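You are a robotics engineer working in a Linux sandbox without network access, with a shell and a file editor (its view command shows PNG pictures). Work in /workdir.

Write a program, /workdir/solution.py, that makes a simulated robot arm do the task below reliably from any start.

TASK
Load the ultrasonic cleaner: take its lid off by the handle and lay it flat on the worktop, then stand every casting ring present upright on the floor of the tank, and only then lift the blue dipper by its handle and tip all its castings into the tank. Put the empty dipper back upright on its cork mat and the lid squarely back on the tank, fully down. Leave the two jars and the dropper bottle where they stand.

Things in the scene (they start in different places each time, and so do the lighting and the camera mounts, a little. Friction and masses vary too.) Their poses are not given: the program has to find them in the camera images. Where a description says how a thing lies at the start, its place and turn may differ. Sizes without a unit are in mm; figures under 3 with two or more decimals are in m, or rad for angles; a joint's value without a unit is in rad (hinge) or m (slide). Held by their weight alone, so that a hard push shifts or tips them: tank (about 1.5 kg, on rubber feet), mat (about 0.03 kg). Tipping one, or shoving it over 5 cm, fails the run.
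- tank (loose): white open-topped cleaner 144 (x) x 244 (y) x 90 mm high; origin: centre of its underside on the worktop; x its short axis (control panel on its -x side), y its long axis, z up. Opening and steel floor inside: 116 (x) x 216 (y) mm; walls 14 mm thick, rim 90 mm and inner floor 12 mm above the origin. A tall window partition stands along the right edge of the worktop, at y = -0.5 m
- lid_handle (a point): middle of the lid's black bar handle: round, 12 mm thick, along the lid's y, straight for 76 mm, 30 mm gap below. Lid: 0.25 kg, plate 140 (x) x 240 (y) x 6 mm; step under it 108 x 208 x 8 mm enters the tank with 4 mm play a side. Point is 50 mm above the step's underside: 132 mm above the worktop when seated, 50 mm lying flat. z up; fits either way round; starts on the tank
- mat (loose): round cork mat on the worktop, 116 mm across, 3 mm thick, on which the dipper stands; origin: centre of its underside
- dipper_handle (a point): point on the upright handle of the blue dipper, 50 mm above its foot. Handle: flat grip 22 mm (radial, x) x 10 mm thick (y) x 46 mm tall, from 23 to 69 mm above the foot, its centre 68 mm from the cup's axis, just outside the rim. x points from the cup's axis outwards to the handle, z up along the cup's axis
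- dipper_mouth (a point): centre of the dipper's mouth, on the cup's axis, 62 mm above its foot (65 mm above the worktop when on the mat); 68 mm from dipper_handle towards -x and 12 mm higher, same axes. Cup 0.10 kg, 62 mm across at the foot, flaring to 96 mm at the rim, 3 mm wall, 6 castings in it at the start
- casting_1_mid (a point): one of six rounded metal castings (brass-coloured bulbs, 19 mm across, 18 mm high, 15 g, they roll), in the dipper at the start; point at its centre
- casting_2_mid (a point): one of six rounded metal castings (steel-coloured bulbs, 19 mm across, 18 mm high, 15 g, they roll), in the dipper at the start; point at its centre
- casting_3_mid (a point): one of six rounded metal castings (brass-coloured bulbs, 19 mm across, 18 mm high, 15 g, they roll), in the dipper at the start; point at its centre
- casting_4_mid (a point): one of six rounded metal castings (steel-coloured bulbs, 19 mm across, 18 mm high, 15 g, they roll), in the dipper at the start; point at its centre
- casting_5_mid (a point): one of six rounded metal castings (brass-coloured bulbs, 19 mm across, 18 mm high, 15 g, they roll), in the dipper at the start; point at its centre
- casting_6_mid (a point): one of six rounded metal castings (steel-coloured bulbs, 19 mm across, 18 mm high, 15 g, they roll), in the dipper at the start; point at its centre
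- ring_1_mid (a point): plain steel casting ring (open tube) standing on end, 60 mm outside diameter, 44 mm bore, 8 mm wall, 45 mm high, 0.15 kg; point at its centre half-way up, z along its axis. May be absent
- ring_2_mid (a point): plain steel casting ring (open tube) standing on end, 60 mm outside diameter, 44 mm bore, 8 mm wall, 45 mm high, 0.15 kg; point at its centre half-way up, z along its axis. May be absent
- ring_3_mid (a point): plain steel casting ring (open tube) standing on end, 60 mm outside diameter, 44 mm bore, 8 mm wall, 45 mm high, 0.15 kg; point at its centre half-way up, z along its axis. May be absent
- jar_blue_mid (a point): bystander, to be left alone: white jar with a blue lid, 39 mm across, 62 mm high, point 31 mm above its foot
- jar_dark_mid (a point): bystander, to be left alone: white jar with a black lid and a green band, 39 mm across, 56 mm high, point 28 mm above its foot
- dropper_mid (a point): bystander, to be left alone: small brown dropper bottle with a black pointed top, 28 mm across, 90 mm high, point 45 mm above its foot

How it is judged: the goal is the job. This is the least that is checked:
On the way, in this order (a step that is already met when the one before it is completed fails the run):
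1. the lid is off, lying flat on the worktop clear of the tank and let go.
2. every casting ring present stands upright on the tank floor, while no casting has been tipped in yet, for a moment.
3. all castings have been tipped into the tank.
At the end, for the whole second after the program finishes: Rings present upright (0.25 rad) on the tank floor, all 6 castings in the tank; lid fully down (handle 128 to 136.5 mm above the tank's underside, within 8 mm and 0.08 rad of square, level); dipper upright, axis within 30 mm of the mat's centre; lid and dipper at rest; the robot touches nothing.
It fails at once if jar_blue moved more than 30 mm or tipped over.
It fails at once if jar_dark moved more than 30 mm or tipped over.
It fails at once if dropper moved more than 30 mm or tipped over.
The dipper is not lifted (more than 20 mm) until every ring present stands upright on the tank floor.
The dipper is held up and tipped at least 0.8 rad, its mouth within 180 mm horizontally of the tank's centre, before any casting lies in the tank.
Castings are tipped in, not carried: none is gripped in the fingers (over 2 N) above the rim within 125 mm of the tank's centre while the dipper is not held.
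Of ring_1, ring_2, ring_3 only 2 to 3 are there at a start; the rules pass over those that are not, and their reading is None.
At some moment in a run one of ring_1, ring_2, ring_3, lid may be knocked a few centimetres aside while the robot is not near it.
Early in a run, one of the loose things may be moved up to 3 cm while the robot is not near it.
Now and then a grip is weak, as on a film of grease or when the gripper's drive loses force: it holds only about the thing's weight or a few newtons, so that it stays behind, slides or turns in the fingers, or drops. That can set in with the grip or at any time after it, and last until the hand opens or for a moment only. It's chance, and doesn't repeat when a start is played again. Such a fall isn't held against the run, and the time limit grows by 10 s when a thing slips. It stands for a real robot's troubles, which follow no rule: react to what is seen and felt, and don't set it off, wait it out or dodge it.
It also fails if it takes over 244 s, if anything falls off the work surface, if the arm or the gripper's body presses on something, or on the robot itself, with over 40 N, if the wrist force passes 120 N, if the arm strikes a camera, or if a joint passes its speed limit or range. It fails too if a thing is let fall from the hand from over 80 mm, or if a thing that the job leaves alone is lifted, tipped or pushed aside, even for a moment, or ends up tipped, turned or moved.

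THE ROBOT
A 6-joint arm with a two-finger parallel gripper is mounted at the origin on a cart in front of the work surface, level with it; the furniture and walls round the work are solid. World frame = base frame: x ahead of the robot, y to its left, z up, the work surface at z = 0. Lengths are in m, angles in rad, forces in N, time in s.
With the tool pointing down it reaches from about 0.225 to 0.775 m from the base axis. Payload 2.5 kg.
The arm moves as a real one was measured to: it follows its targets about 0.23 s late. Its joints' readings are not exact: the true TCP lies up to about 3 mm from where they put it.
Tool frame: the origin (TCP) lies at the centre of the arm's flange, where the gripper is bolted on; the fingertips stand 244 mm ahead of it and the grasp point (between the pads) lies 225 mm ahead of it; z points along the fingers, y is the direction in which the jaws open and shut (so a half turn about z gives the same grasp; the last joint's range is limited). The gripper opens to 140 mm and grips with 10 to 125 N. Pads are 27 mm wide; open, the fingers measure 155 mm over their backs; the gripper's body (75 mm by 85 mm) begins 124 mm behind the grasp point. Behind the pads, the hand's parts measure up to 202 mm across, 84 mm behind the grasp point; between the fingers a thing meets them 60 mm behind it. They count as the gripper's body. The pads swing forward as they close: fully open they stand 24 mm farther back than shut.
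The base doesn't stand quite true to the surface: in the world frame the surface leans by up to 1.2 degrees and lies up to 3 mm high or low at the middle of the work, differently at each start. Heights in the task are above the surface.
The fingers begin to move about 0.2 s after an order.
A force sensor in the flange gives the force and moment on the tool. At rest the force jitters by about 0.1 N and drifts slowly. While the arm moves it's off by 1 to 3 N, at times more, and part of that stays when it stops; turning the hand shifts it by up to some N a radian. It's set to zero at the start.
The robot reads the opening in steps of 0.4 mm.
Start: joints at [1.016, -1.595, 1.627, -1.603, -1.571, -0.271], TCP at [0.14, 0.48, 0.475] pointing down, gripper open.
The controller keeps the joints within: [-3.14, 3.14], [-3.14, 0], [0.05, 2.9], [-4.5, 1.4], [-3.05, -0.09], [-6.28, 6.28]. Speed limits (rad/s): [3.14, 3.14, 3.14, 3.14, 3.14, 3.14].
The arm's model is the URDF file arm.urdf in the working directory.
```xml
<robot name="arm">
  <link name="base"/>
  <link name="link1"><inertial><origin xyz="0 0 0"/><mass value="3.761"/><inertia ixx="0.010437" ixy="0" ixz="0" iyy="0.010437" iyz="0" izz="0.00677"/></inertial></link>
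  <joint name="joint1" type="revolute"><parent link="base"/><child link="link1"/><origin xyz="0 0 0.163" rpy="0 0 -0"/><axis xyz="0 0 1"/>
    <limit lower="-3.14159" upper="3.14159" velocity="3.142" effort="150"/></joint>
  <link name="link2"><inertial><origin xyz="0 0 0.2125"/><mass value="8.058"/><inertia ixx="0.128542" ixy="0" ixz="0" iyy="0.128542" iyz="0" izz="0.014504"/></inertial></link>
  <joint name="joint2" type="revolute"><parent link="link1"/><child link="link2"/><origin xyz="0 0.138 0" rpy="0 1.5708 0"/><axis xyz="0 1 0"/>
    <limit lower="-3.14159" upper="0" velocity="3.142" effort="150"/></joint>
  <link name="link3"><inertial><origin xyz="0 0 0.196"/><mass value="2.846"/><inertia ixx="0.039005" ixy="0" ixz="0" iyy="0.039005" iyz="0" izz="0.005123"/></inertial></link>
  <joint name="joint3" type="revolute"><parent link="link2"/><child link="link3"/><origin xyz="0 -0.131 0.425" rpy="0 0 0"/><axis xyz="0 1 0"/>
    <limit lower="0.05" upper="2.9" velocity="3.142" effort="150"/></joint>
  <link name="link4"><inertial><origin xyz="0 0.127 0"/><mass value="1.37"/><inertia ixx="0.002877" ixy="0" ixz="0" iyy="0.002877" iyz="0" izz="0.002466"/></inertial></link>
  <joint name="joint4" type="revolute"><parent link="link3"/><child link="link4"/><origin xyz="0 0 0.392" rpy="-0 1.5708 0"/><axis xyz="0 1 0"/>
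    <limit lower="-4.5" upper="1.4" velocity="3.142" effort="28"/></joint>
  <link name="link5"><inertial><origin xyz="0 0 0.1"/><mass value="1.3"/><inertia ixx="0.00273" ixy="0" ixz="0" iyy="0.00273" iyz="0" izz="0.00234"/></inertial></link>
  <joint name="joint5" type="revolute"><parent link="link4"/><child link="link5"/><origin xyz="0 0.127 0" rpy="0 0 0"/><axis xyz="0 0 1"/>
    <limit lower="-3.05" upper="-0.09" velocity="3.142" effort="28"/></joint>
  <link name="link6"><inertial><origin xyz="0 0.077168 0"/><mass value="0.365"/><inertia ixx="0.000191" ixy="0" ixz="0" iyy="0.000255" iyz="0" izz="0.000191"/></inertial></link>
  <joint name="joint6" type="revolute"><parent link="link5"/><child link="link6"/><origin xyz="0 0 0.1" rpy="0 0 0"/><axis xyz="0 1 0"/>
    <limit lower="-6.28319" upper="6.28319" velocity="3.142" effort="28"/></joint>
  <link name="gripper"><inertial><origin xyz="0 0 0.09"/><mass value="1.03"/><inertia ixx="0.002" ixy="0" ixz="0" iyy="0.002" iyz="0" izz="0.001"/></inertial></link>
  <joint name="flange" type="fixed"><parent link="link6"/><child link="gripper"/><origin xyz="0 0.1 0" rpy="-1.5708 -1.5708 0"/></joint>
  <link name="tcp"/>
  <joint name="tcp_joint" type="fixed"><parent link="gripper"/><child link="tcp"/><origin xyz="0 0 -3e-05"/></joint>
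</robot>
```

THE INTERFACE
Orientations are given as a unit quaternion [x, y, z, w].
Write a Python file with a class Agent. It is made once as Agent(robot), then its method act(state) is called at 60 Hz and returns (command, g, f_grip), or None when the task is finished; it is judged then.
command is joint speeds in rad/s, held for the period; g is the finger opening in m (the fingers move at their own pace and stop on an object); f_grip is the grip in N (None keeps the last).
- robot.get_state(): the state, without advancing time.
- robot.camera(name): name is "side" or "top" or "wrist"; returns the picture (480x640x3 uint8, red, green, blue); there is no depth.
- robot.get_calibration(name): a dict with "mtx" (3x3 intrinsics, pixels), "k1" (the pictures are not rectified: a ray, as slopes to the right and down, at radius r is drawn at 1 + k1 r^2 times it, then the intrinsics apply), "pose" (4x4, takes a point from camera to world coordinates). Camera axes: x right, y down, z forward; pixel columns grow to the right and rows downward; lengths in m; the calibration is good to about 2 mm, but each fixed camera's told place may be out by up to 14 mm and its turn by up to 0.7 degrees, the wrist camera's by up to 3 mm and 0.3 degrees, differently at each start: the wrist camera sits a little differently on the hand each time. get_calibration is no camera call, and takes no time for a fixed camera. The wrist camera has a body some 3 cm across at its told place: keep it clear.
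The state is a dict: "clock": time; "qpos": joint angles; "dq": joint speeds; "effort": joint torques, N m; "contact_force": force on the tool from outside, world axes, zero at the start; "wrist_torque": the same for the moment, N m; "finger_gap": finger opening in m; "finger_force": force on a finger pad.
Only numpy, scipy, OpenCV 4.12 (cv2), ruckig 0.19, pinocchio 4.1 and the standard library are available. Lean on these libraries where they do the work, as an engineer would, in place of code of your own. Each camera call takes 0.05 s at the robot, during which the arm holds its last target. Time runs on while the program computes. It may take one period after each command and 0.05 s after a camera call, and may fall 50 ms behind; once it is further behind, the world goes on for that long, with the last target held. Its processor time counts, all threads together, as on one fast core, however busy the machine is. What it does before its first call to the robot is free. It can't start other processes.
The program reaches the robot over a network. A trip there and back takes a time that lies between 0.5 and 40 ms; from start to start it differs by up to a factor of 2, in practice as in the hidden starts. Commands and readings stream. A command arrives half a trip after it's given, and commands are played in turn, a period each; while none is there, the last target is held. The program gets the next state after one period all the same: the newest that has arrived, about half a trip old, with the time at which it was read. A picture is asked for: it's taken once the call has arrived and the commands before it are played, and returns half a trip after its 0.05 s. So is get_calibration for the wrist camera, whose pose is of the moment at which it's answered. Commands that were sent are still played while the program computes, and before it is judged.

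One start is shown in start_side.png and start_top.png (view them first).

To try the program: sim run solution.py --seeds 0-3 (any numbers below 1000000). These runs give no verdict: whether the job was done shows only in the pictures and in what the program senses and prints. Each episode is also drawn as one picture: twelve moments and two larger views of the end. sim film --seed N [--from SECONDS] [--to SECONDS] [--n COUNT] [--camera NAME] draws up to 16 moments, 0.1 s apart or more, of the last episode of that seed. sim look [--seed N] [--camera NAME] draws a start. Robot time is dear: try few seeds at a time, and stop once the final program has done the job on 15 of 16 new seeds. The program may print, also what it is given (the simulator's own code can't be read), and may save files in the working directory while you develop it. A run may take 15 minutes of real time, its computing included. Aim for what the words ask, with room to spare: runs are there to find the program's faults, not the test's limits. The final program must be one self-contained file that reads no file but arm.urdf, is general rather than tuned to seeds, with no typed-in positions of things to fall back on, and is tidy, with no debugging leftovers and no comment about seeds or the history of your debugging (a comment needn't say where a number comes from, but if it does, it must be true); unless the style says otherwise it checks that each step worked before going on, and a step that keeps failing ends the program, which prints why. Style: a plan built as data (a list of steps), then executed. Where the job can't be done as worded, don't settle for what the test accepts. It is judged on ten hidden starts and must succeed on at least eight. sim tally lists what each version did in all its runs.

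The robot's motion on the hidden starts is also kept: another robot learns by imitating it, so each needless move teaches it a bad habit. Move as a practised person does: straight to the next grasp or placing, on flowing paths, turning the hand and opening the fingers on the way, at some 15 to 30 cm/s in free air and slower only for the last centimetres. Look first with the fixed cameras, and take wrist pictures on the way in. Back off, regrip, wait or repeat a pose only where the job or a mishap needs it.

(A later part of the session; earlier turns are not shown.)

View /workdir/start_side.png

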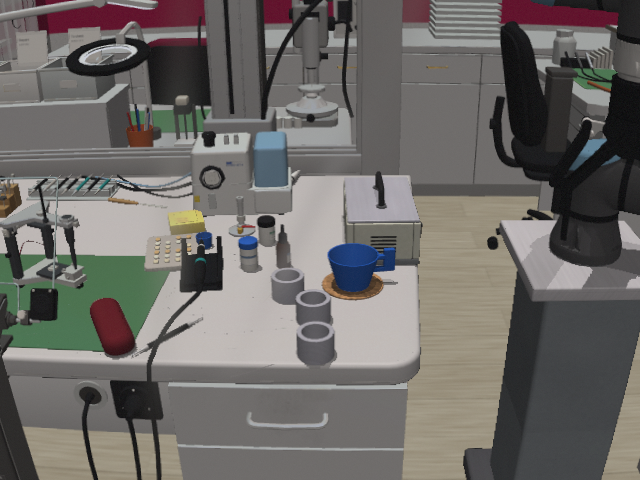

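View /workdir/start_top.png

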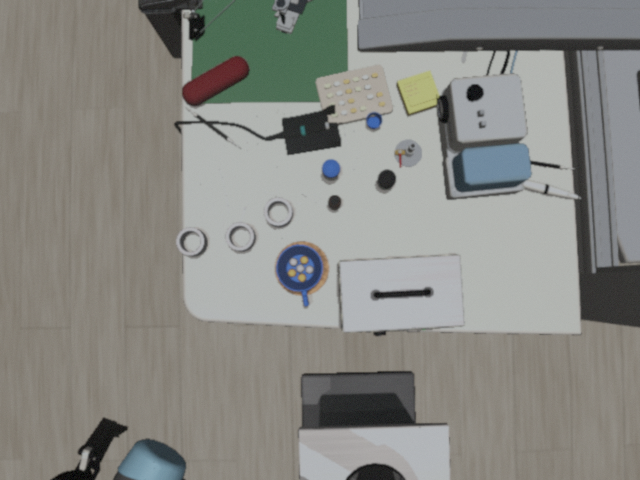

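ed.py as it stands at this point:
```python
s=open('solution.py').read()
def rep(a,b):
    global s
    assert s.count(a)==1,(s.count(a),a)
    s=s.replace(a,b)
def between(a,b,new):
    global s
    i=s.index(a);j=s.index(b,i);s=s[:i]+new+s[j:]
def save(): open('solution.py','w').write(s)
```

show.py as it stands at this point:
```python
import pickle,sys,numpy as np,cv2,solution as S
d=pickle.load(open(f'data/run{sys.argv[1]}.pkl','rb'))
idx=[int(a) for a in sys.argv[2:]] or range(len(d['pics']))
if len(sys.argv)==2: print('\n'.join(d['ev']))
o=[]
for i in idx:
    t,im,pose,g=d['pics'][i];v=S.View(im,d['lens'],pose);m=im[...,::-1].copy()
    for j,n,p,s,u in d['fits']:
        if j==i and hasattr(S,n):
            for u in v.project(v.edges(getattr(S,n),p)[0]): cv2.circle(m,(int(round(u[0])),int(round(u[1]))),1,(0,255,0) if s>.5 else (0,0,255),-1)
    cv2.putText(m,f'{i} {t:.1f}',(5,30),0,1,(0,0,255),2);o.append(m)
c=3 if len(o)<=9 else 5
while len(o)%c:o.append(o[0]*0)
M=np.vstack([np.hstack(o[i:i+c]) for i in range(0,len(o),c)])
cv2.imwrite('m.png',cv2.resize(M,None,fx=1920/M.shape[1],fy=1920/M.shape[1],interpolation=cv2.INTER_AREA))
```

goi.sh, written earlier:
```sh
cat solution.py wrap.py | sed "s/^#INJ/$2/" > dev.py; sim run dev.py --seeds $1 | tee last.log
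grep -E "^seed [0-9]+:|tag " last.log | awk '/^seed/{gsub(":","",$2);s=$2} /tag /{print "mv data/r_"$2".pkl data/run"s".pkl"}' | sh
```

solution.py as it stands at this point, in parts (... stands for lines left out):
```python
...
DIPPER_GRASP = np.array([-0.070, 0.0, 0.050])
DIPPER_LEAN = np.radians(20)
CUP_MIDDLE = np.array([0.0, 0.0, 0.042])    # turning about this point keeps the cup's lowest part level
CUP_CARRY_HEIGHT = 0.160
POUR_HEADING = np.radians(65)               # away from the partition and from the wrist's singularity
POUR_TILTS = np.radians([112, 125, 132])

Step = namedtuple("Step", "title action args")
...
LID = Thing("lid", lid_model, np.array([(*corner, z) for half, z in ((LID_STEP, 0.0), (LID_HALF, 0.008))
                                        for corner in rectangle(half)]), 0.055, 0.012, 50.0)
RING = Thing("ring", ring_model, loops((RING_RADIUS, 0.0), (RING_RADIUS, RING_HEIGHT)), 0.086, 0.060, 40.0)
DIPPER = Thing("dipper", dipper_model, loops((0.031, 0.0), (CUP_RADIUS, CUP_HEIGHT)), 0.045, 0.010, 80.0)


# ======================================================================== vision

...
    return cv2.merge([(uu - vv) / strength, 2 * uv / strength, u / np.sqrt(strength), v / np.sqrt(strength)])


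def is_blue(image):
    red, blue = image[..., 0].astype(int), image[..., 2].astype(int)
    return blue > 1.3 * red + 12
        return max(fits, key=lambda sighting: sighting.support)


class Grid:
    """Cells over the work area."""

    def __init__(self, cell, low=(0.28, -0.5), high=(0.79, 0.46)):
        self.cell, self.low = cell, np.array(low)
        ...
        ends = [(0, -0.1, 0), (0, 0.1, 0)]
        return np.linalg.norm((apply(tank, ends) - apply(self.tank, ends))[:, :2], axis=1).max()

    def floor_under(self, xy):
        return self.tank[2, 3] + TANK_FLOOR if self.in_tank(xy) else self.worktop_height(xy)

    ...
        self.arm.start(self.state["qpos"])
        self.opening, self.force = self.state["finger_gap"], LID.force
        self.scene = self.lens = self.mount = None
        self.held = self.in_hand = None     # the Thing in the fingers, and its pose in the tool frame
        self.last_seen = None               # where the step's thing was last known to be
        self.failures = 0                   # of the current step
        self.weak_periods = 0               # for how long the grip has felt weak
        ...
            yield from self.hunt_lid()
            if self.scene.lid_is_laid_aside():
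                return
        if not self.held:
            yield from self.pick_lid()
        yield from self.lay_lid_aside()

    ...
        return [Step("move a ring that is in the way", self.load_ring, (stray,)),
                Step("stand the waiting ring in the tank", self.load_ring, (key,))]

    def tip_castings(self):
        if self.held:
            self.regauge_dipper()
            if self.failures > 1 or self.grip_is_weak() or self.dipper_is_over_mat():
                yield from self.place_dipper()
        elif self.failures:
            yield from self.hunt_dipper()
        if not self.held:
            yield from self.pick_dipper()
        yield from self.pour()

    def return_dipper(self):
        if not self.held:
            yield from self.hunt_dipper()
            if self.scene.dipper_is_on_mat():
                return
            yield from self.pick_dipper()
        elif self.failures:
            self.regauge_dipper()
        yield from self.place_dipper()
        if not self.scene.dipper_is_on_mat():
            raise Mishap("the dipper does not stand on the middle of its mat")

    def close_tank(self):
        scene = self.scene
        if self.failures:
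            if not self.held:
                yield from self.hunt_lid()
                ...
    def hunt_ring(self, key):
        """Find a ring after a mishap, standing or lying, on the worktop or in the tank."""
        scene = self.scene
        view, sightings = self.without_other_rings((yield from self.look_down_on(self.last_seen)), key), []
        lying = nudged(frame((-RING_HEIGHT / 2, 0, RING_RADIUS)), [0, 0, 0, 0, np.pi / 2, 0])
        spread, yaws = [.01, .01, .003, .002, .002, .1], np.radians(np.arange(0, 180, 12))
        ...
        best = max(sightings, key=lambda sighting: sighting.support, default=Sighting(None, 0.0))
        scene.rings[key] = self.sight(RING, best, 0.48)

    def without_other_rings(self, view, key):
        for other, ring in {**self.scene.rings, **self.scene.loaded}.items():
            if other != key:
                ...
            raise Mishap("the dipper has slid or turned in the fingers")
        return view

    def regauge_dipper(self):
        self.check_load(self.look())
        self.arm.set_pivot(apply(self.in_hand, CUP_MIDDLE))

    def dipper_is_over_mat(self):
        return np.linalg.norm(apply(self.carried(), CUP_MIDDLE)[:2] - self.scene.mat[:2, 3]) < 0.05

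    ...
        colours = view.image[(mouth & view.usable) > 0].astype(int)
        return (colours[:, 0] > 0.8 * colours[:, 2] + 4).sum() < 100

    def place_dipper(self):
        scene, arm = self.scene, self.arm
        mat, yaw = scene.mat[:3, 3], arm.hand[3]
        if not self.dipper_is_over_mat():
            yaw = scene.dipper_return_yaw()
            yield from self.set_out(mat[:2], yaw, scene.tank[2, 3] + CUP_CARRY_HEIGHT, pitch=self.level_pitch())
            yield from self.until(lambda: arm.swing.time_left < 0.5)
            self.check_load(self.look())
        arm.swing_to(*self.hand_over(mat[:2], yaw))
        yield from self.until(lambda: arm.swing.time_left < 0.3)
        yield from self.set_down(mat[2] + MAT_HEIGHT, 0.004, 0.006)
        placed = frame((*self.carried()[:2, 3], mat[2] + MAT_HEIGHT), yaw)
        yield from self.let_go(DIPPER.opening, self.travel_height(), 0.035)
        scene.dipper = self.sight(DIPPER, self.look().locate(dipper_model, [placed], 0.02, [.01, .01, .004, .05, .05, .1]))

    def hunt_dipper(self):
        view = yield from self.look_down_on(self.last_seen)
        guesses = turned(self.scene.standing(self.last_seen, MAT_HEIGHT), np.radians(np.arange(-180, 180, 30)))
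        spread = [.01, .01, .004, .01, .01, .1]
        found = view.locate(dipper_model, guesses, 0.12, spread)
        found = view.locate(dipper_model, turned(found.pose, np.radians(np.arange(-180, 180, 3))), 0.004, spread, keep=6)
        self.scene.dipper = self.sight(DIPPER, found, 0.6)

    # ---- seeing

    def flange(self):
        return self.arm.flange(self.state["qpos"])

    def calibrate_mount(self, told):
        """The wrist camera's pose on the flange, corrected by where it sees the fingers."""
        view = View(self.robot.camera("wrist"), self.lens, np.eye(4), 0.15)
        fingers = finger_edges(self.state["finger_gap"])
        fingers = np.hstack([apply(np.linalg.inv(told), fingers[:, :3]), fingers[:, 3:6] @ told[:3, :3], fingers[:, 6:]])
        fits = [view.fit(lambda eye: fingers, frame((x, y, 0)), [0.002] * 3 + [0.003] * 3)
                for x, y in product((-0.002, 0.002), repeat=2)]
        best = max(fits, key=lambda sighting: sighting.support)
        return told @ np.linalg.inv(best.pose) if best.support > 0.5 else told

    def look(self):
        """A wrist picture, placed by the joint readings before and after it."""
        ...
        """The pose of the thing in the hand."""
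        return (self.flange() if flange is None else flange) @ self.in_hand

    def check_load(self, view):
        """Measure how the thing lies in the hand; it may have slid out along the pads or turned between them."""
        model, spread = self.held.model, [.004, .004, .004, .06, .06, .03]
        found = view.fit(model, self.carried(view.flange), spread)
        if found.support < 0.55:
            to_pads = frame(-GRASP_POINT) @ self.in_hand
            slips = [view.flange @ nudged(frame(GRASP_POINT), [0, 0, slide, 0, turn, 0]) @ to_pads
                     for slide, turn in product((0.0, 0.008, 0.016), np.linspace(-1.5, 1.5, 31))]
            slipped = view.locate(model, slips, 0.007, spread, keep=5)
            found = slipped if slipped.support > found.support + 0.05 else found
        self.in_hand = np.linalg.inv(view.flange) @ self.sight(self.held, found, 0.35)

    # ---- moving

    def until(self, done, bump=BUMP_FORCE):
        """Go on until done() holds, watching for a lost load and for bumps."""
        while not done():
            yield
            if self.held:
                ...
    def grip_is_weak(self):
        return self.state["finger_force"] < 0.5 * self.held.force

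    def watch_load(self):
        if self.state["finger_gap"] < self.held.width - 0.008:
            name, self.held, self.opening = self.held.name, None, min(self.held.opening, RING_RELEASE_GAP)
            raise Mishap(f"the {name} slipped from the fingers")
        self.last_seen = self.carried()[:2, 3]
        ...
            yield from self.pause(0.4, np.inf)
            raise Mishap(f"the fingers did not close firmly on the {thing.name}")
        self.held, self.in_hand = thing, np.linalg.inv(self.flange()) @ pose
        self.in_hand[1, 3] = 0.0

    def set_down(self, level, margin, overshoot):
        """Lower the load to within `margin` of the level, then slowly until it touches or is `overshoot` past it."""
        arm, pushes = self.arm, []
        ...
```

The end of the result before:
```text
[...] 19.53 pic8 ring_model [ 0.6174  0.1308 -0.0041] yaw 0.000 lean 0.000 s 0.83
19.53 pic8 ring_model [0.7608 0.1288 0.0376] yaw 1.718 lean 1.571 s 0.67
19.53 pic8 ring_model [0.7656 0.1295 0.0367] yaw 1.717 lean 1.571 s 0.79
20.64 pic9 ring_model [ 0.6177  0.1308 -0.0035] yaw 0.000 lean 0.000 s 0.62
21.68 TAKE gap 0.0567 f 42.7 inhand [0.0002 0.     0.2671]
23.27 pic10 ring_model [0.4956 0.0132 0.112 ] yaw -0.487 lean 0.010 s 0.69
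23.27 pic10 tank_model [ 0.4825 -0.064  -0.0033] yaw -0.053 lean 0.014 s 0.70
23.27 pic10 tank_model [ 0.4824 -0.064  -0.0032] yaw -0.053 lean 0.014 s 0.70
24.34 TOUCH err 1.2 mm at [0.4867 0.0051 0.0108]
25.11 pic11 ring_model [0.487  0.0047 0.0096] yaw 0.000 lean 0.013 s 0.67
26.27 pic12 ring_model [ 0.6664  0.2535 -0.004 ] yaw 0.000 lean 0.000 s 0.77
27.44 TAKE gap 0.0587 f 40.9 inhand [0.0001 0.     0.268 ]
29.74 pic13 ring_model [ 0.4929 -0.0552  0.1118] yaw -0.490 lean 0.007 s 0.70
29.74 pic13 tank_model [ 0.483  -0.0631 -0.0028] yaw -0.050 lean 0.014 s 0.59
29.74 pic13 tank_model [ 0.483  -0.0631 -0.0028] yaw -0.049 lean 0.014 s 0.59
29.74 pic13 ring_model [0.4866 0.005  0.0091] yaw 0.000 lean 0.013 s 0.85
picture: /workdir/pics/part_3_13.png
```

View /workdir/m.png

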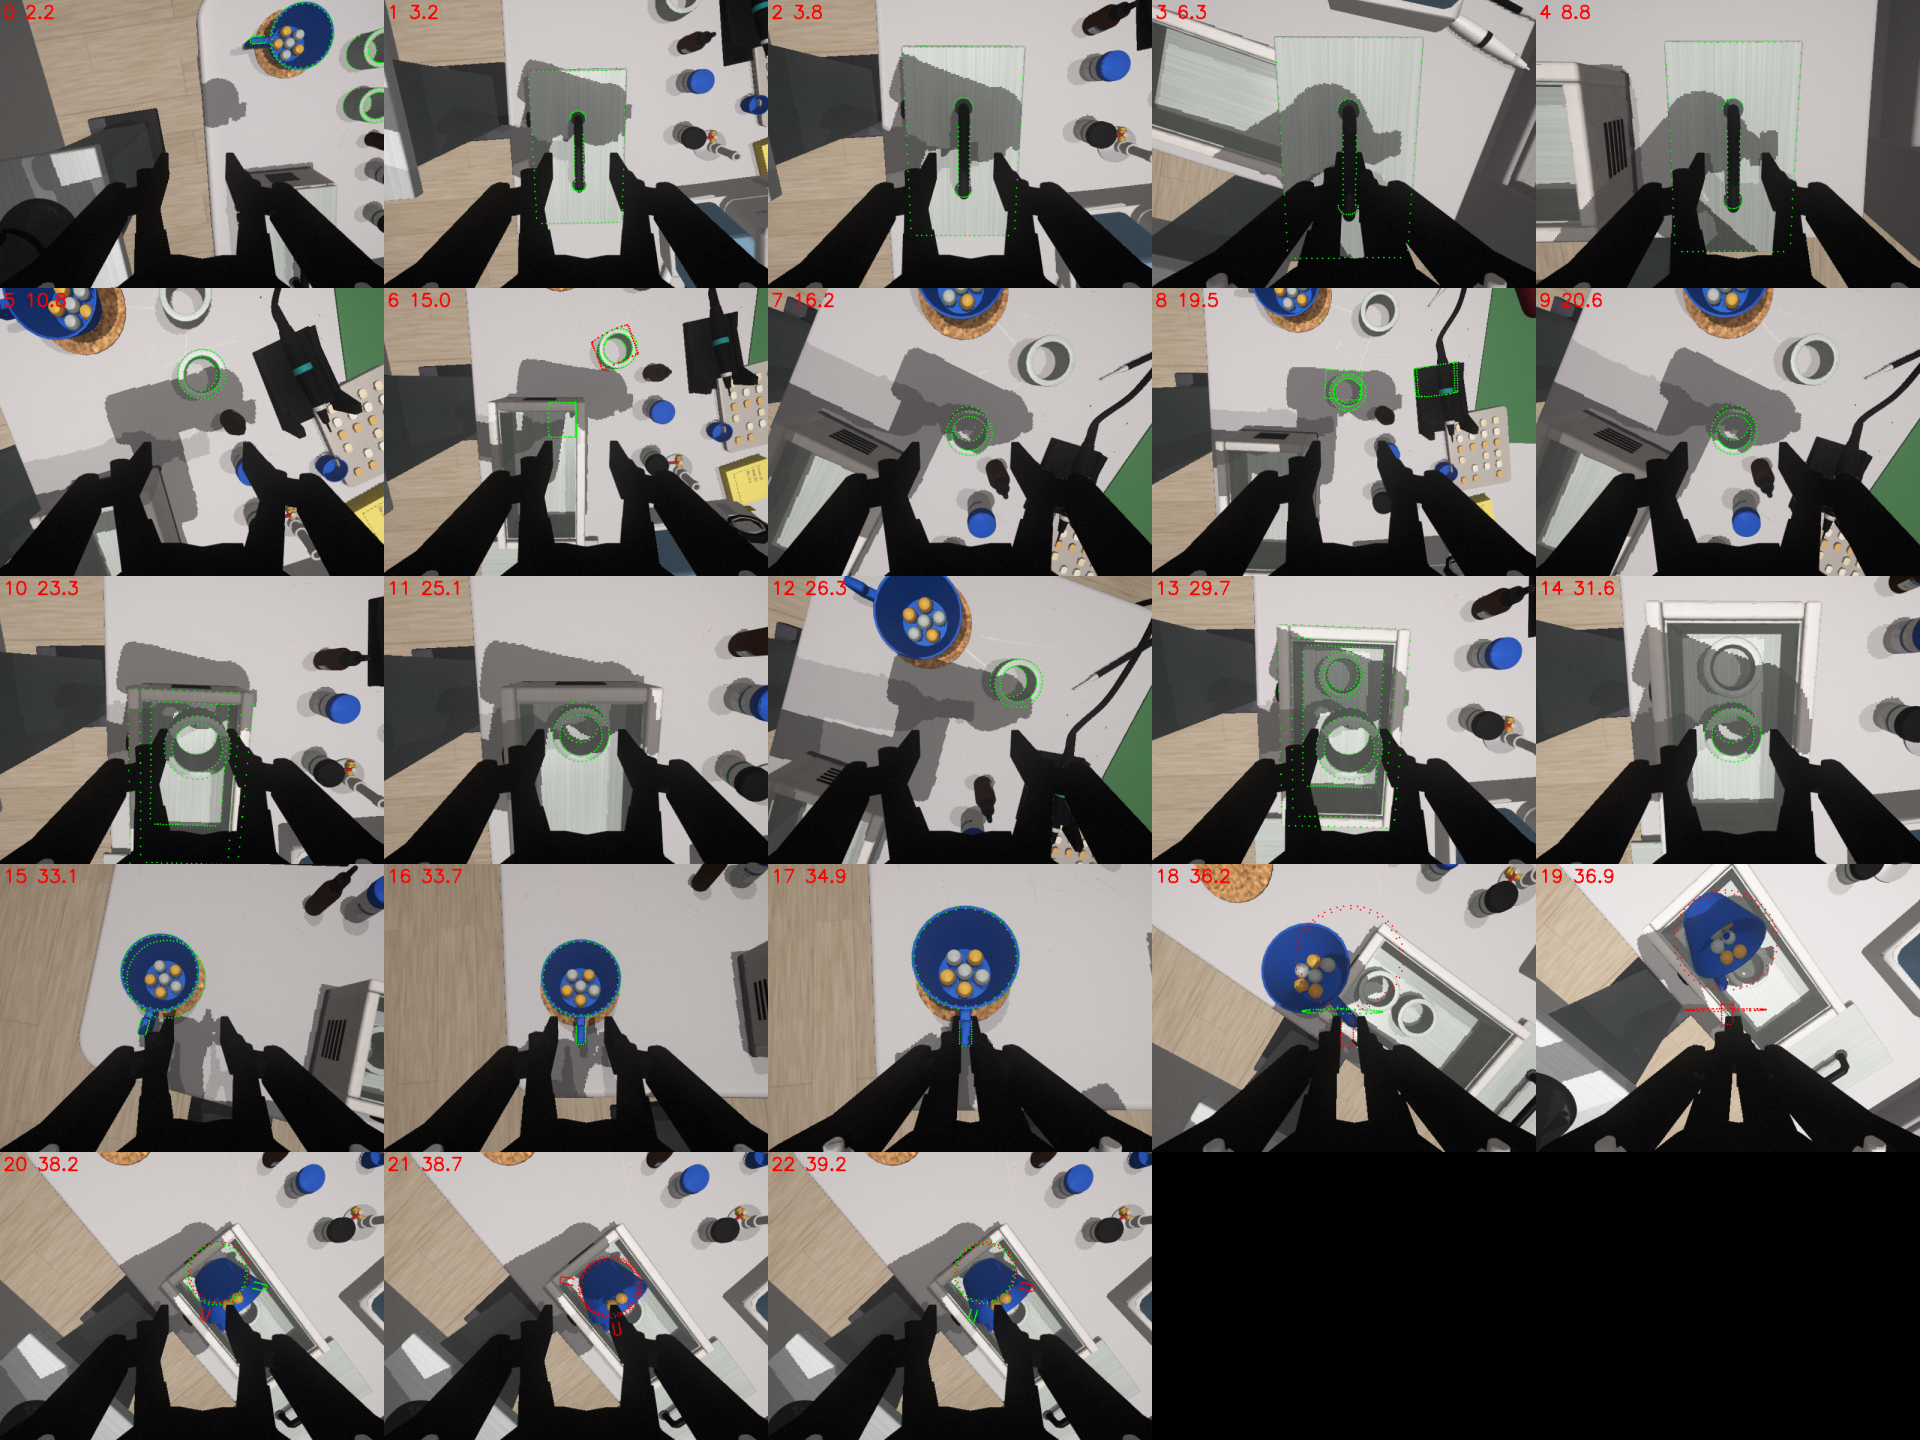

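```bash
cd /workdir; python - <<'E'
from ed import *
between("        view, sightings = self.without_other_rings((yield","    def without_other_rings",'''        view = self.without_other_rings((yield from self.look_down_on(self.last_seen)), key)
        on_side = nudged(frame((-RING_HEIGHT / 2, 0, RING_RADIUS)), [0, 0, 0, 0, np.pi / 2, 0])
        lying = [frame((0, 0, 0), yaw) @ on_side for yaw in np.radians(np.arange(0, 180, 12))]
        spread = [.01, .01, .003, .002, .002, .1]
        for lies, reach, least in (([np.eye(4)], 0.16, 0.55), (lying, 0.12, 0.6), ([np.eye(4)], 0.16, 0.45)):
            ranked = []
            for z in (0.0, TANK_FLOOR):
                guesses = [scene.standing(self.last_seen, z) @ lie for lie in lies]
                for guess in view.search(ring_model, guesses, reach, 8):
                    found = view.fit(ring_model, guess, spread)
                    middle = apply(found.pose, (0, 0, RING_HEIGHT / 2))[:2]
                    if found.support > least and scene.could_hold_ring(middle, z > 0):
                        ranked.append((found.support - np.linalg.norm(middle - self.last_seen), found.pose))
            if ranked:
                scene.rings[key] = max(ranked, key=lambda item: item[0])[1]
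                return
        raise Mishap("the ring is not to be seen")

''')
rep('''    def floor_under(''','''    def could_hold_ring(self, xy, inside_tank):
        if inside_tank:
            return rectangle_distance(xy, self.tank, TANK_INNER) < -0.018
        return (rectangle_distance(xy, self.tank, TANK_HALF) > 0.018
                and cv2.pointPolygonTest(np.float32(CLEAR_AREA), tuple(xy), True) > 0.0)

    def floor_under(''')
between("    def check_load(self, view):","    # ---- moving",'''    def check_load(self, view):
        """Measure how the thing lies in the hand; it may have slid out along the pads or turned between them."""
        model, spread = self.held.model, [.004, .004, .004, .06, .06, .03]
        found = view.fit(model, self.carried(view.flange), spread)
        if found.support < 0.6:
            to_pads = frame(-GRASP_POINT) @ self.grasped
            slips = [view.flange @ nudged(frame(GRASP_POINT), [0, 0, slide, 0, turn, 0]) @ to_pads
                     for slide, turn in product((0.0, 0.008, 0.016), np.linspace(-1.8, 1.8, 37))]
            if self.held is DIPPER:
                found = max((view.match_blue(DIPPER_SHAPE, slips), found), key=lambda sighting: sighting.support)
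                found = max((view.fit(model, found.pose, spread), found), key=lambda sighting: sighting.support)
            else:
                slipped = view.locate(model, slips, 0.007, spread, keep=5)
                found = slipped if slipped.support > found.support + 0.05 else found
        self.in_hand = np.linalg.inv(view.flange) @ self.sight(self.held, found, 0.35)

''')
rep('''        self.in_hand[1, 3] = 0.0
''','''        self.in_hand[1, 3] = 0.0
        self.grasped = self.in_hand
''')
rep("        self.held = self.in_hand = None     # the Thing in the fingers, and its pose in the tool frame\n","        self.held = None                    # the Thing in the fingers\n        self.grasped = self.in_hand = None  # its pose in the tool frame, when it was taken and now\n")
rep('''

class Grid:''','''
    def match_blue(self, corners, poses):
        """The pose at which a convex shape best covers the largest blue region; for a blue thing seen edge-on."""
        regions = blobs(is_blue(self.image[::4, ::4]))
        if not regions:
            return Sighting(poses[0], 0.0)

        def covered(pixels):
            mask = np.zeros_like(self.usable[::4, ::4])
            return cv2.fillConvexPoly(mask, cv2.convexHull(np.rint(pixels).astype(np.int32)), 1) & self.usable[::4, ::4]

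        blue = covered(max(regions, key=len)[:, ::-1].copy())
        shapes = [covered(self.project(apply(pose, corners)) / 4) for pose in poses]
        overlaps = np.array([np.count_nonzero(shape & blue) / (np.count_nonzero(shape | blue) + 1) for shape in shapes])
        return Sighting(poses[overlaps.argmax()], 0.75 * overlaps.max())


class Grid:''')
rep('''0.045, 0.010, 80.0)
''','''0.045, 0.010, 80.0)
DIPPER_SHAPE = np.vstack([DIPPER.hull, list(product([-0.079], (-0.005, 0.005), (0.023, 0.069)))])
''')
rep("found = max((view.match_blue(DIPPER_SHAPE, slips), found), key=lambda sighting: sighting.support)\n                found = max((view.fit(model, found.pose, spread), found), key=lambda sighting: sighting.support)",
    "found = view.match_blue(DIPPER_SHAPE, slips)\n                found = best_of([found, view.fit(model, found.pose, spread)])")
rep('''def is_blue(''','''def best_of(sightings):
    return max(sightings, key=lambda sighting: sighting.support)


def is_blue(''')
import ed,re
ed.s=re.sub(r"max\((fits|sightings), key=lambda sighting: sighting.support\)(?!\n\n\ndef is_blue)",r"best_of(\1)",ed.s)
rep("CUP_CARRY_HEIGHT = 0.160\n","CUP_CARRY_HEIGHT = 0.160\nCUP_HANG = 0.125                            # how far the cup can reach below the grasp point\n")
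between("    def tip_castings(self):","    def close_tank",'''    def tip_castings(self):
        if self.held:
            self.check_load(self.look())
            self.arm.set_pivot(apply(self.in_hand, CUP_MIDDLE))
            if self.failures > 1 or self.grip_is_weak() or self.dipper_is_over_mat():
                yield from self.place_slipped_dipper()
        elif self.failures:
            yield from self.hunt_dipper()
        if not self.held:
            yield from self.pick_dipper()
        yield from self.pour()

    def return_dipper(self):
        if self.held and self.failures:
            yield from self.place_slipped_dipper()
        else:
            if not self.held:
                yield from self.hunt_dipper()
                if self.scene.dipper_is_on_mat():
                    return
                yield from self.pick_dipper()
            yield from self.place_dipper()
        if not self.scene.dipper_is_on_mat():
            raise Mishap("the dipper does not stand on the middle of its mat")

''')
between("    def regauge_dipper","    def dipper_is_over_mat","")
between("    def place_dipper(self):","    def hunt_dipper",'''    def place_dipper(self):
        scene, arm = self.scene, self.arm
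        mat, yaw = scene.mat[:2, 3], scene.dipper_return_yaw()
        yield from self.set_out(mat, yaw, scene.tank[2, 3] + CUP_CARRY_HEIGHT, pitch=self.level_pitch())
        yield from self.until(lambda: arm.swing.time_left < 0.5)
        self.check_dipper()
        arm.swing_to(*self.hand_over(mat, yaw))
        yield from self.until(lambda: arm.swing.time_left < 0.3)
        yield from self.stand_dipper(yaw)

    def place_slipped_dipper(self):
        """Take back a dipper that may swing in the fingers: high enough for it to hang, and level it by sight."""
        scene, arm = self.scene, self.arm
        arm.set_pivot(GRASP_POINT)
        self.check_load(self.look())
        mat, yaw = scene.mat[:2, 3], arm.hand[3]
        if not self.dipper_is_over_mat():
            yaw = scene.dipper_return_yaw()
            xy, _, pitch = self.hand_over(mat, yaw)
            yield from self.set_out(xy, yaw, scene.tank[2, 3] + TALLEST + CUP_HANG + 0.015, pitch=pitch)
        for _ in range(3):
            yield from self.come_to_rest()
            self.check_load(self.look())
            xy, _, pitch = self.hand_over(mat, yaw)
            arm.swing_to(xy, yaw, pitch)
            if abs(pitch - arm.hand[4]) < 0.1:
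                break
        yield from self.come_to_rest()
        yield from self.stand_dipper(yaw)

    def stand_dipper(self, yaw):
        scene, level = self.scene, self.scene.mat[2, 3] + MAT_HEIGHT
        yield from self.set_down(level, 0.004, 0.006)
        placed = frame((*self.carried()[:2, 3], level), yaw)
        yield from self.let_go(DIPPER.opening, self.travel_height(), 0.035)
        scene.dipper = self.sight(DIPPER, self.look().locate(dipper_model, [placed], 0.025, [.01, .01, .004, .05, .05, .1]))

''')
rep('''        if not self.held:
            self.arm.set_pivot(GRASP_POINT)''','''        if not self.held or self.load_is_lost():
            self.held = None
            self.arm.set_pivot(GRASP_POINT)''')
rep('''        if self.state["finger_gap"] < self.held.width - 0.008:
''','''        if self.load_is_lost():
''')
rep('''    def watch_load(self):
''','''    def load_is_lost(self):
        return self.state["finger_gap"] < self.held.width - 0.008

    def watch_load(self):
        """Notice a lost load.  The dipper is also looked at during and after a spell of weak grip."""
''')
save()
E
grep -n "best_of" solution.py | head -3
sh goi.sh 13-13 "INJ={'c01ad8':[(4,0.0,9,.01008,10),(5,5.2,9,.01008,10)]}"; python show.py 13 | tail -32
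```

View /workdir/m.png

```text
267:def best_of(sightings):
392:        return best_of(fits)
466:        return best_of(sightings).pose
seed 13: ran (40.64 s, 0.38 s of it while the program computed)
  peaks (forces smoothed over 0.04 s; joint_speed as a share of its limit): {'wrist_N': 14.97, 'joint_speed': 0.67}
  printed:
    24.8 inject (4, 0.0, 9, 0.01008, 10) [0.5317 0.2887 0.0019]
    25.2 s, tip the castings in: the dipper has slid or turned in the fingers
    37.2 inject (5, 5.2, 9, 0.01008, 10) [ 0.454  -0.133   0.1637]
    37.6 s, stand the dipper on its mat: the dipper has slid or turned in the fingers
    38.4 s, stand the dipper on its mat: the dipper is not where it was expected
    38.6 s, stand the dipper on its mat: the dipper is not where it was expected
    38.9 s, stand the dipper on its mat: the dipper is not where it was expected
    39.1 s, stand the dipper on its mat: the dipper is not where it was expected
    Stopped: could not stand the dipper on its mat in 5 attempts.
    tag c01ad8
seed 13 drawn, picture: /workdir/pics/film_74_13.png
1 run
23.50 pic11 mat_model [ 0.5339  0.2887 -0.0013] yaw -0.000 lean 0.000 s 0.88
24.05 pic12 dipper_model [0.5317 0.2886 0.0018] yaw -0.077 lean 0.000 s 0.93
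24.78 TAKE gap 0.0076 f 77.8 inhand [0.0485 0.     0.296 ]
25.20 pic13 dipper_model [0.5296 0.2889 0.0108] yaw -0.077 lean 0.018 s 0.31
25.20 pic13 dipper_model [0.5198 0.2904 0.0051] yaw -0.077 lean 0.177 s 0.59
25.62 pic14 dipper_model [0.5211 0.289  0.0208] yaw -0.076 lean 0.192 s 0.22
25.62 pic14 dipper_model [0.5211 0.2884 0.0031] yaw -0.076 lean 0.222 s 0.58
25.68 pic15 dipper_model [0.5213 0.2885 0.0028] yaw -0.076 lean 0.227 s 0.59
25.68 pic15 dipper_model [0.5213 0.2885 0.0028] yaw -0.076 lean 0.227 s 0.59
25.88 pic16 dipper_model [0.5215 0.2889 0.0029] yaw -0.077 lean 0.219 s 0.60
26.91 pic17 dipper_model [0.5324 0.2879 0.0188] yaw -0.077 lean 0.027 s 0.25
26.91 pic17 dipper_model [0.5164 0.2914 0.0102] yaw -0.071 lean 0.267 s 0.55
28.02 pic18 dipper_model [0.533  0.2885 0.0276] yaw -0.070 lean 0.011 s 0.22
28.02 pic18 dipper_model [0.5192 0.2914 0.0098] yaw -0.082 lean 0.265 s 0.50
29.07 TOUCH err 6.0 mm at [0.5341 0.2887 0.0138]
29.62 pic19 dipper_model [0.5313 0.2886 0.0024] yaw -0.079 lean 0.003 s 0.88
30.69 pic20 dipper_model [0.5312 0.2886 0.0021] yaw -0.079 lean 0.000 s 0.95
31.25 pic21 dipper_model [0.5309 0.2887 0.0006] yaw -0.077 lean 0.000 s 0.93
31.97 TAKE gap 0.0080 f 77.8 inhand [0.0485 0.     0.296 ]
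32.38 pic22 dipper_model [0.53   0.2889 0.0149] yaw -0.077 lean 0.009 s 0.88
34.20 pic23 dipper_model [ 0.465  -0.0758  0.122 ] yaw 0.921 lean 0.499 s 0.86
36.60 pic24 dipper_model [ 0.4496 -0.1674  0.1698] yaw 1.135 lean 1.924 s 0.81
37.63 pic25 dipper_model [ 0.465  -0.0583  0.1521] yaw 1.103 lean 1.435 s 0.37
37.63 pic25 dipper_model [ 0.4731 -0.0429  0.144 ] yaw 1.110 lean 1.185 s 0.32
38.42 pic26 dipper_model [0.4893 0.0387 0.139 ] yaw 1.097 lean 0.811 s 0.25
38.42 pic26 dipper_model [ 0.4593 -0.0241  0.1607] yaw 1.116 lean 1.696 s 0.31
38.63 pic27 dipper_model [0.489  0.0377 0.1384] yaw 1.097 lean 0.812 s 0.28
38.63 pic27 dipper_model [ 0.4591 -0.0237  0.1606] yaw 1.113 lean 1.700 s 0.29
38.85 pic28 dipper_model [0.4888 0.038  0.1383] yaw 1.096 lean 0.806 s 0.30
38.85 pic28 dipper_model [ 0.4593 -0.0249  0.1601] yaw 1.131 lean 1.709 s 0.32
39.08 pic29 dipper_model [0.4891 0.0373 0.1374] yaw 1.096 lean 0.810 s 0.28
39.08 pic29 dipper_model [ 0.4597 -0.0249  0.1608] yaw 1.125 lean 1.678 s 0.28
```

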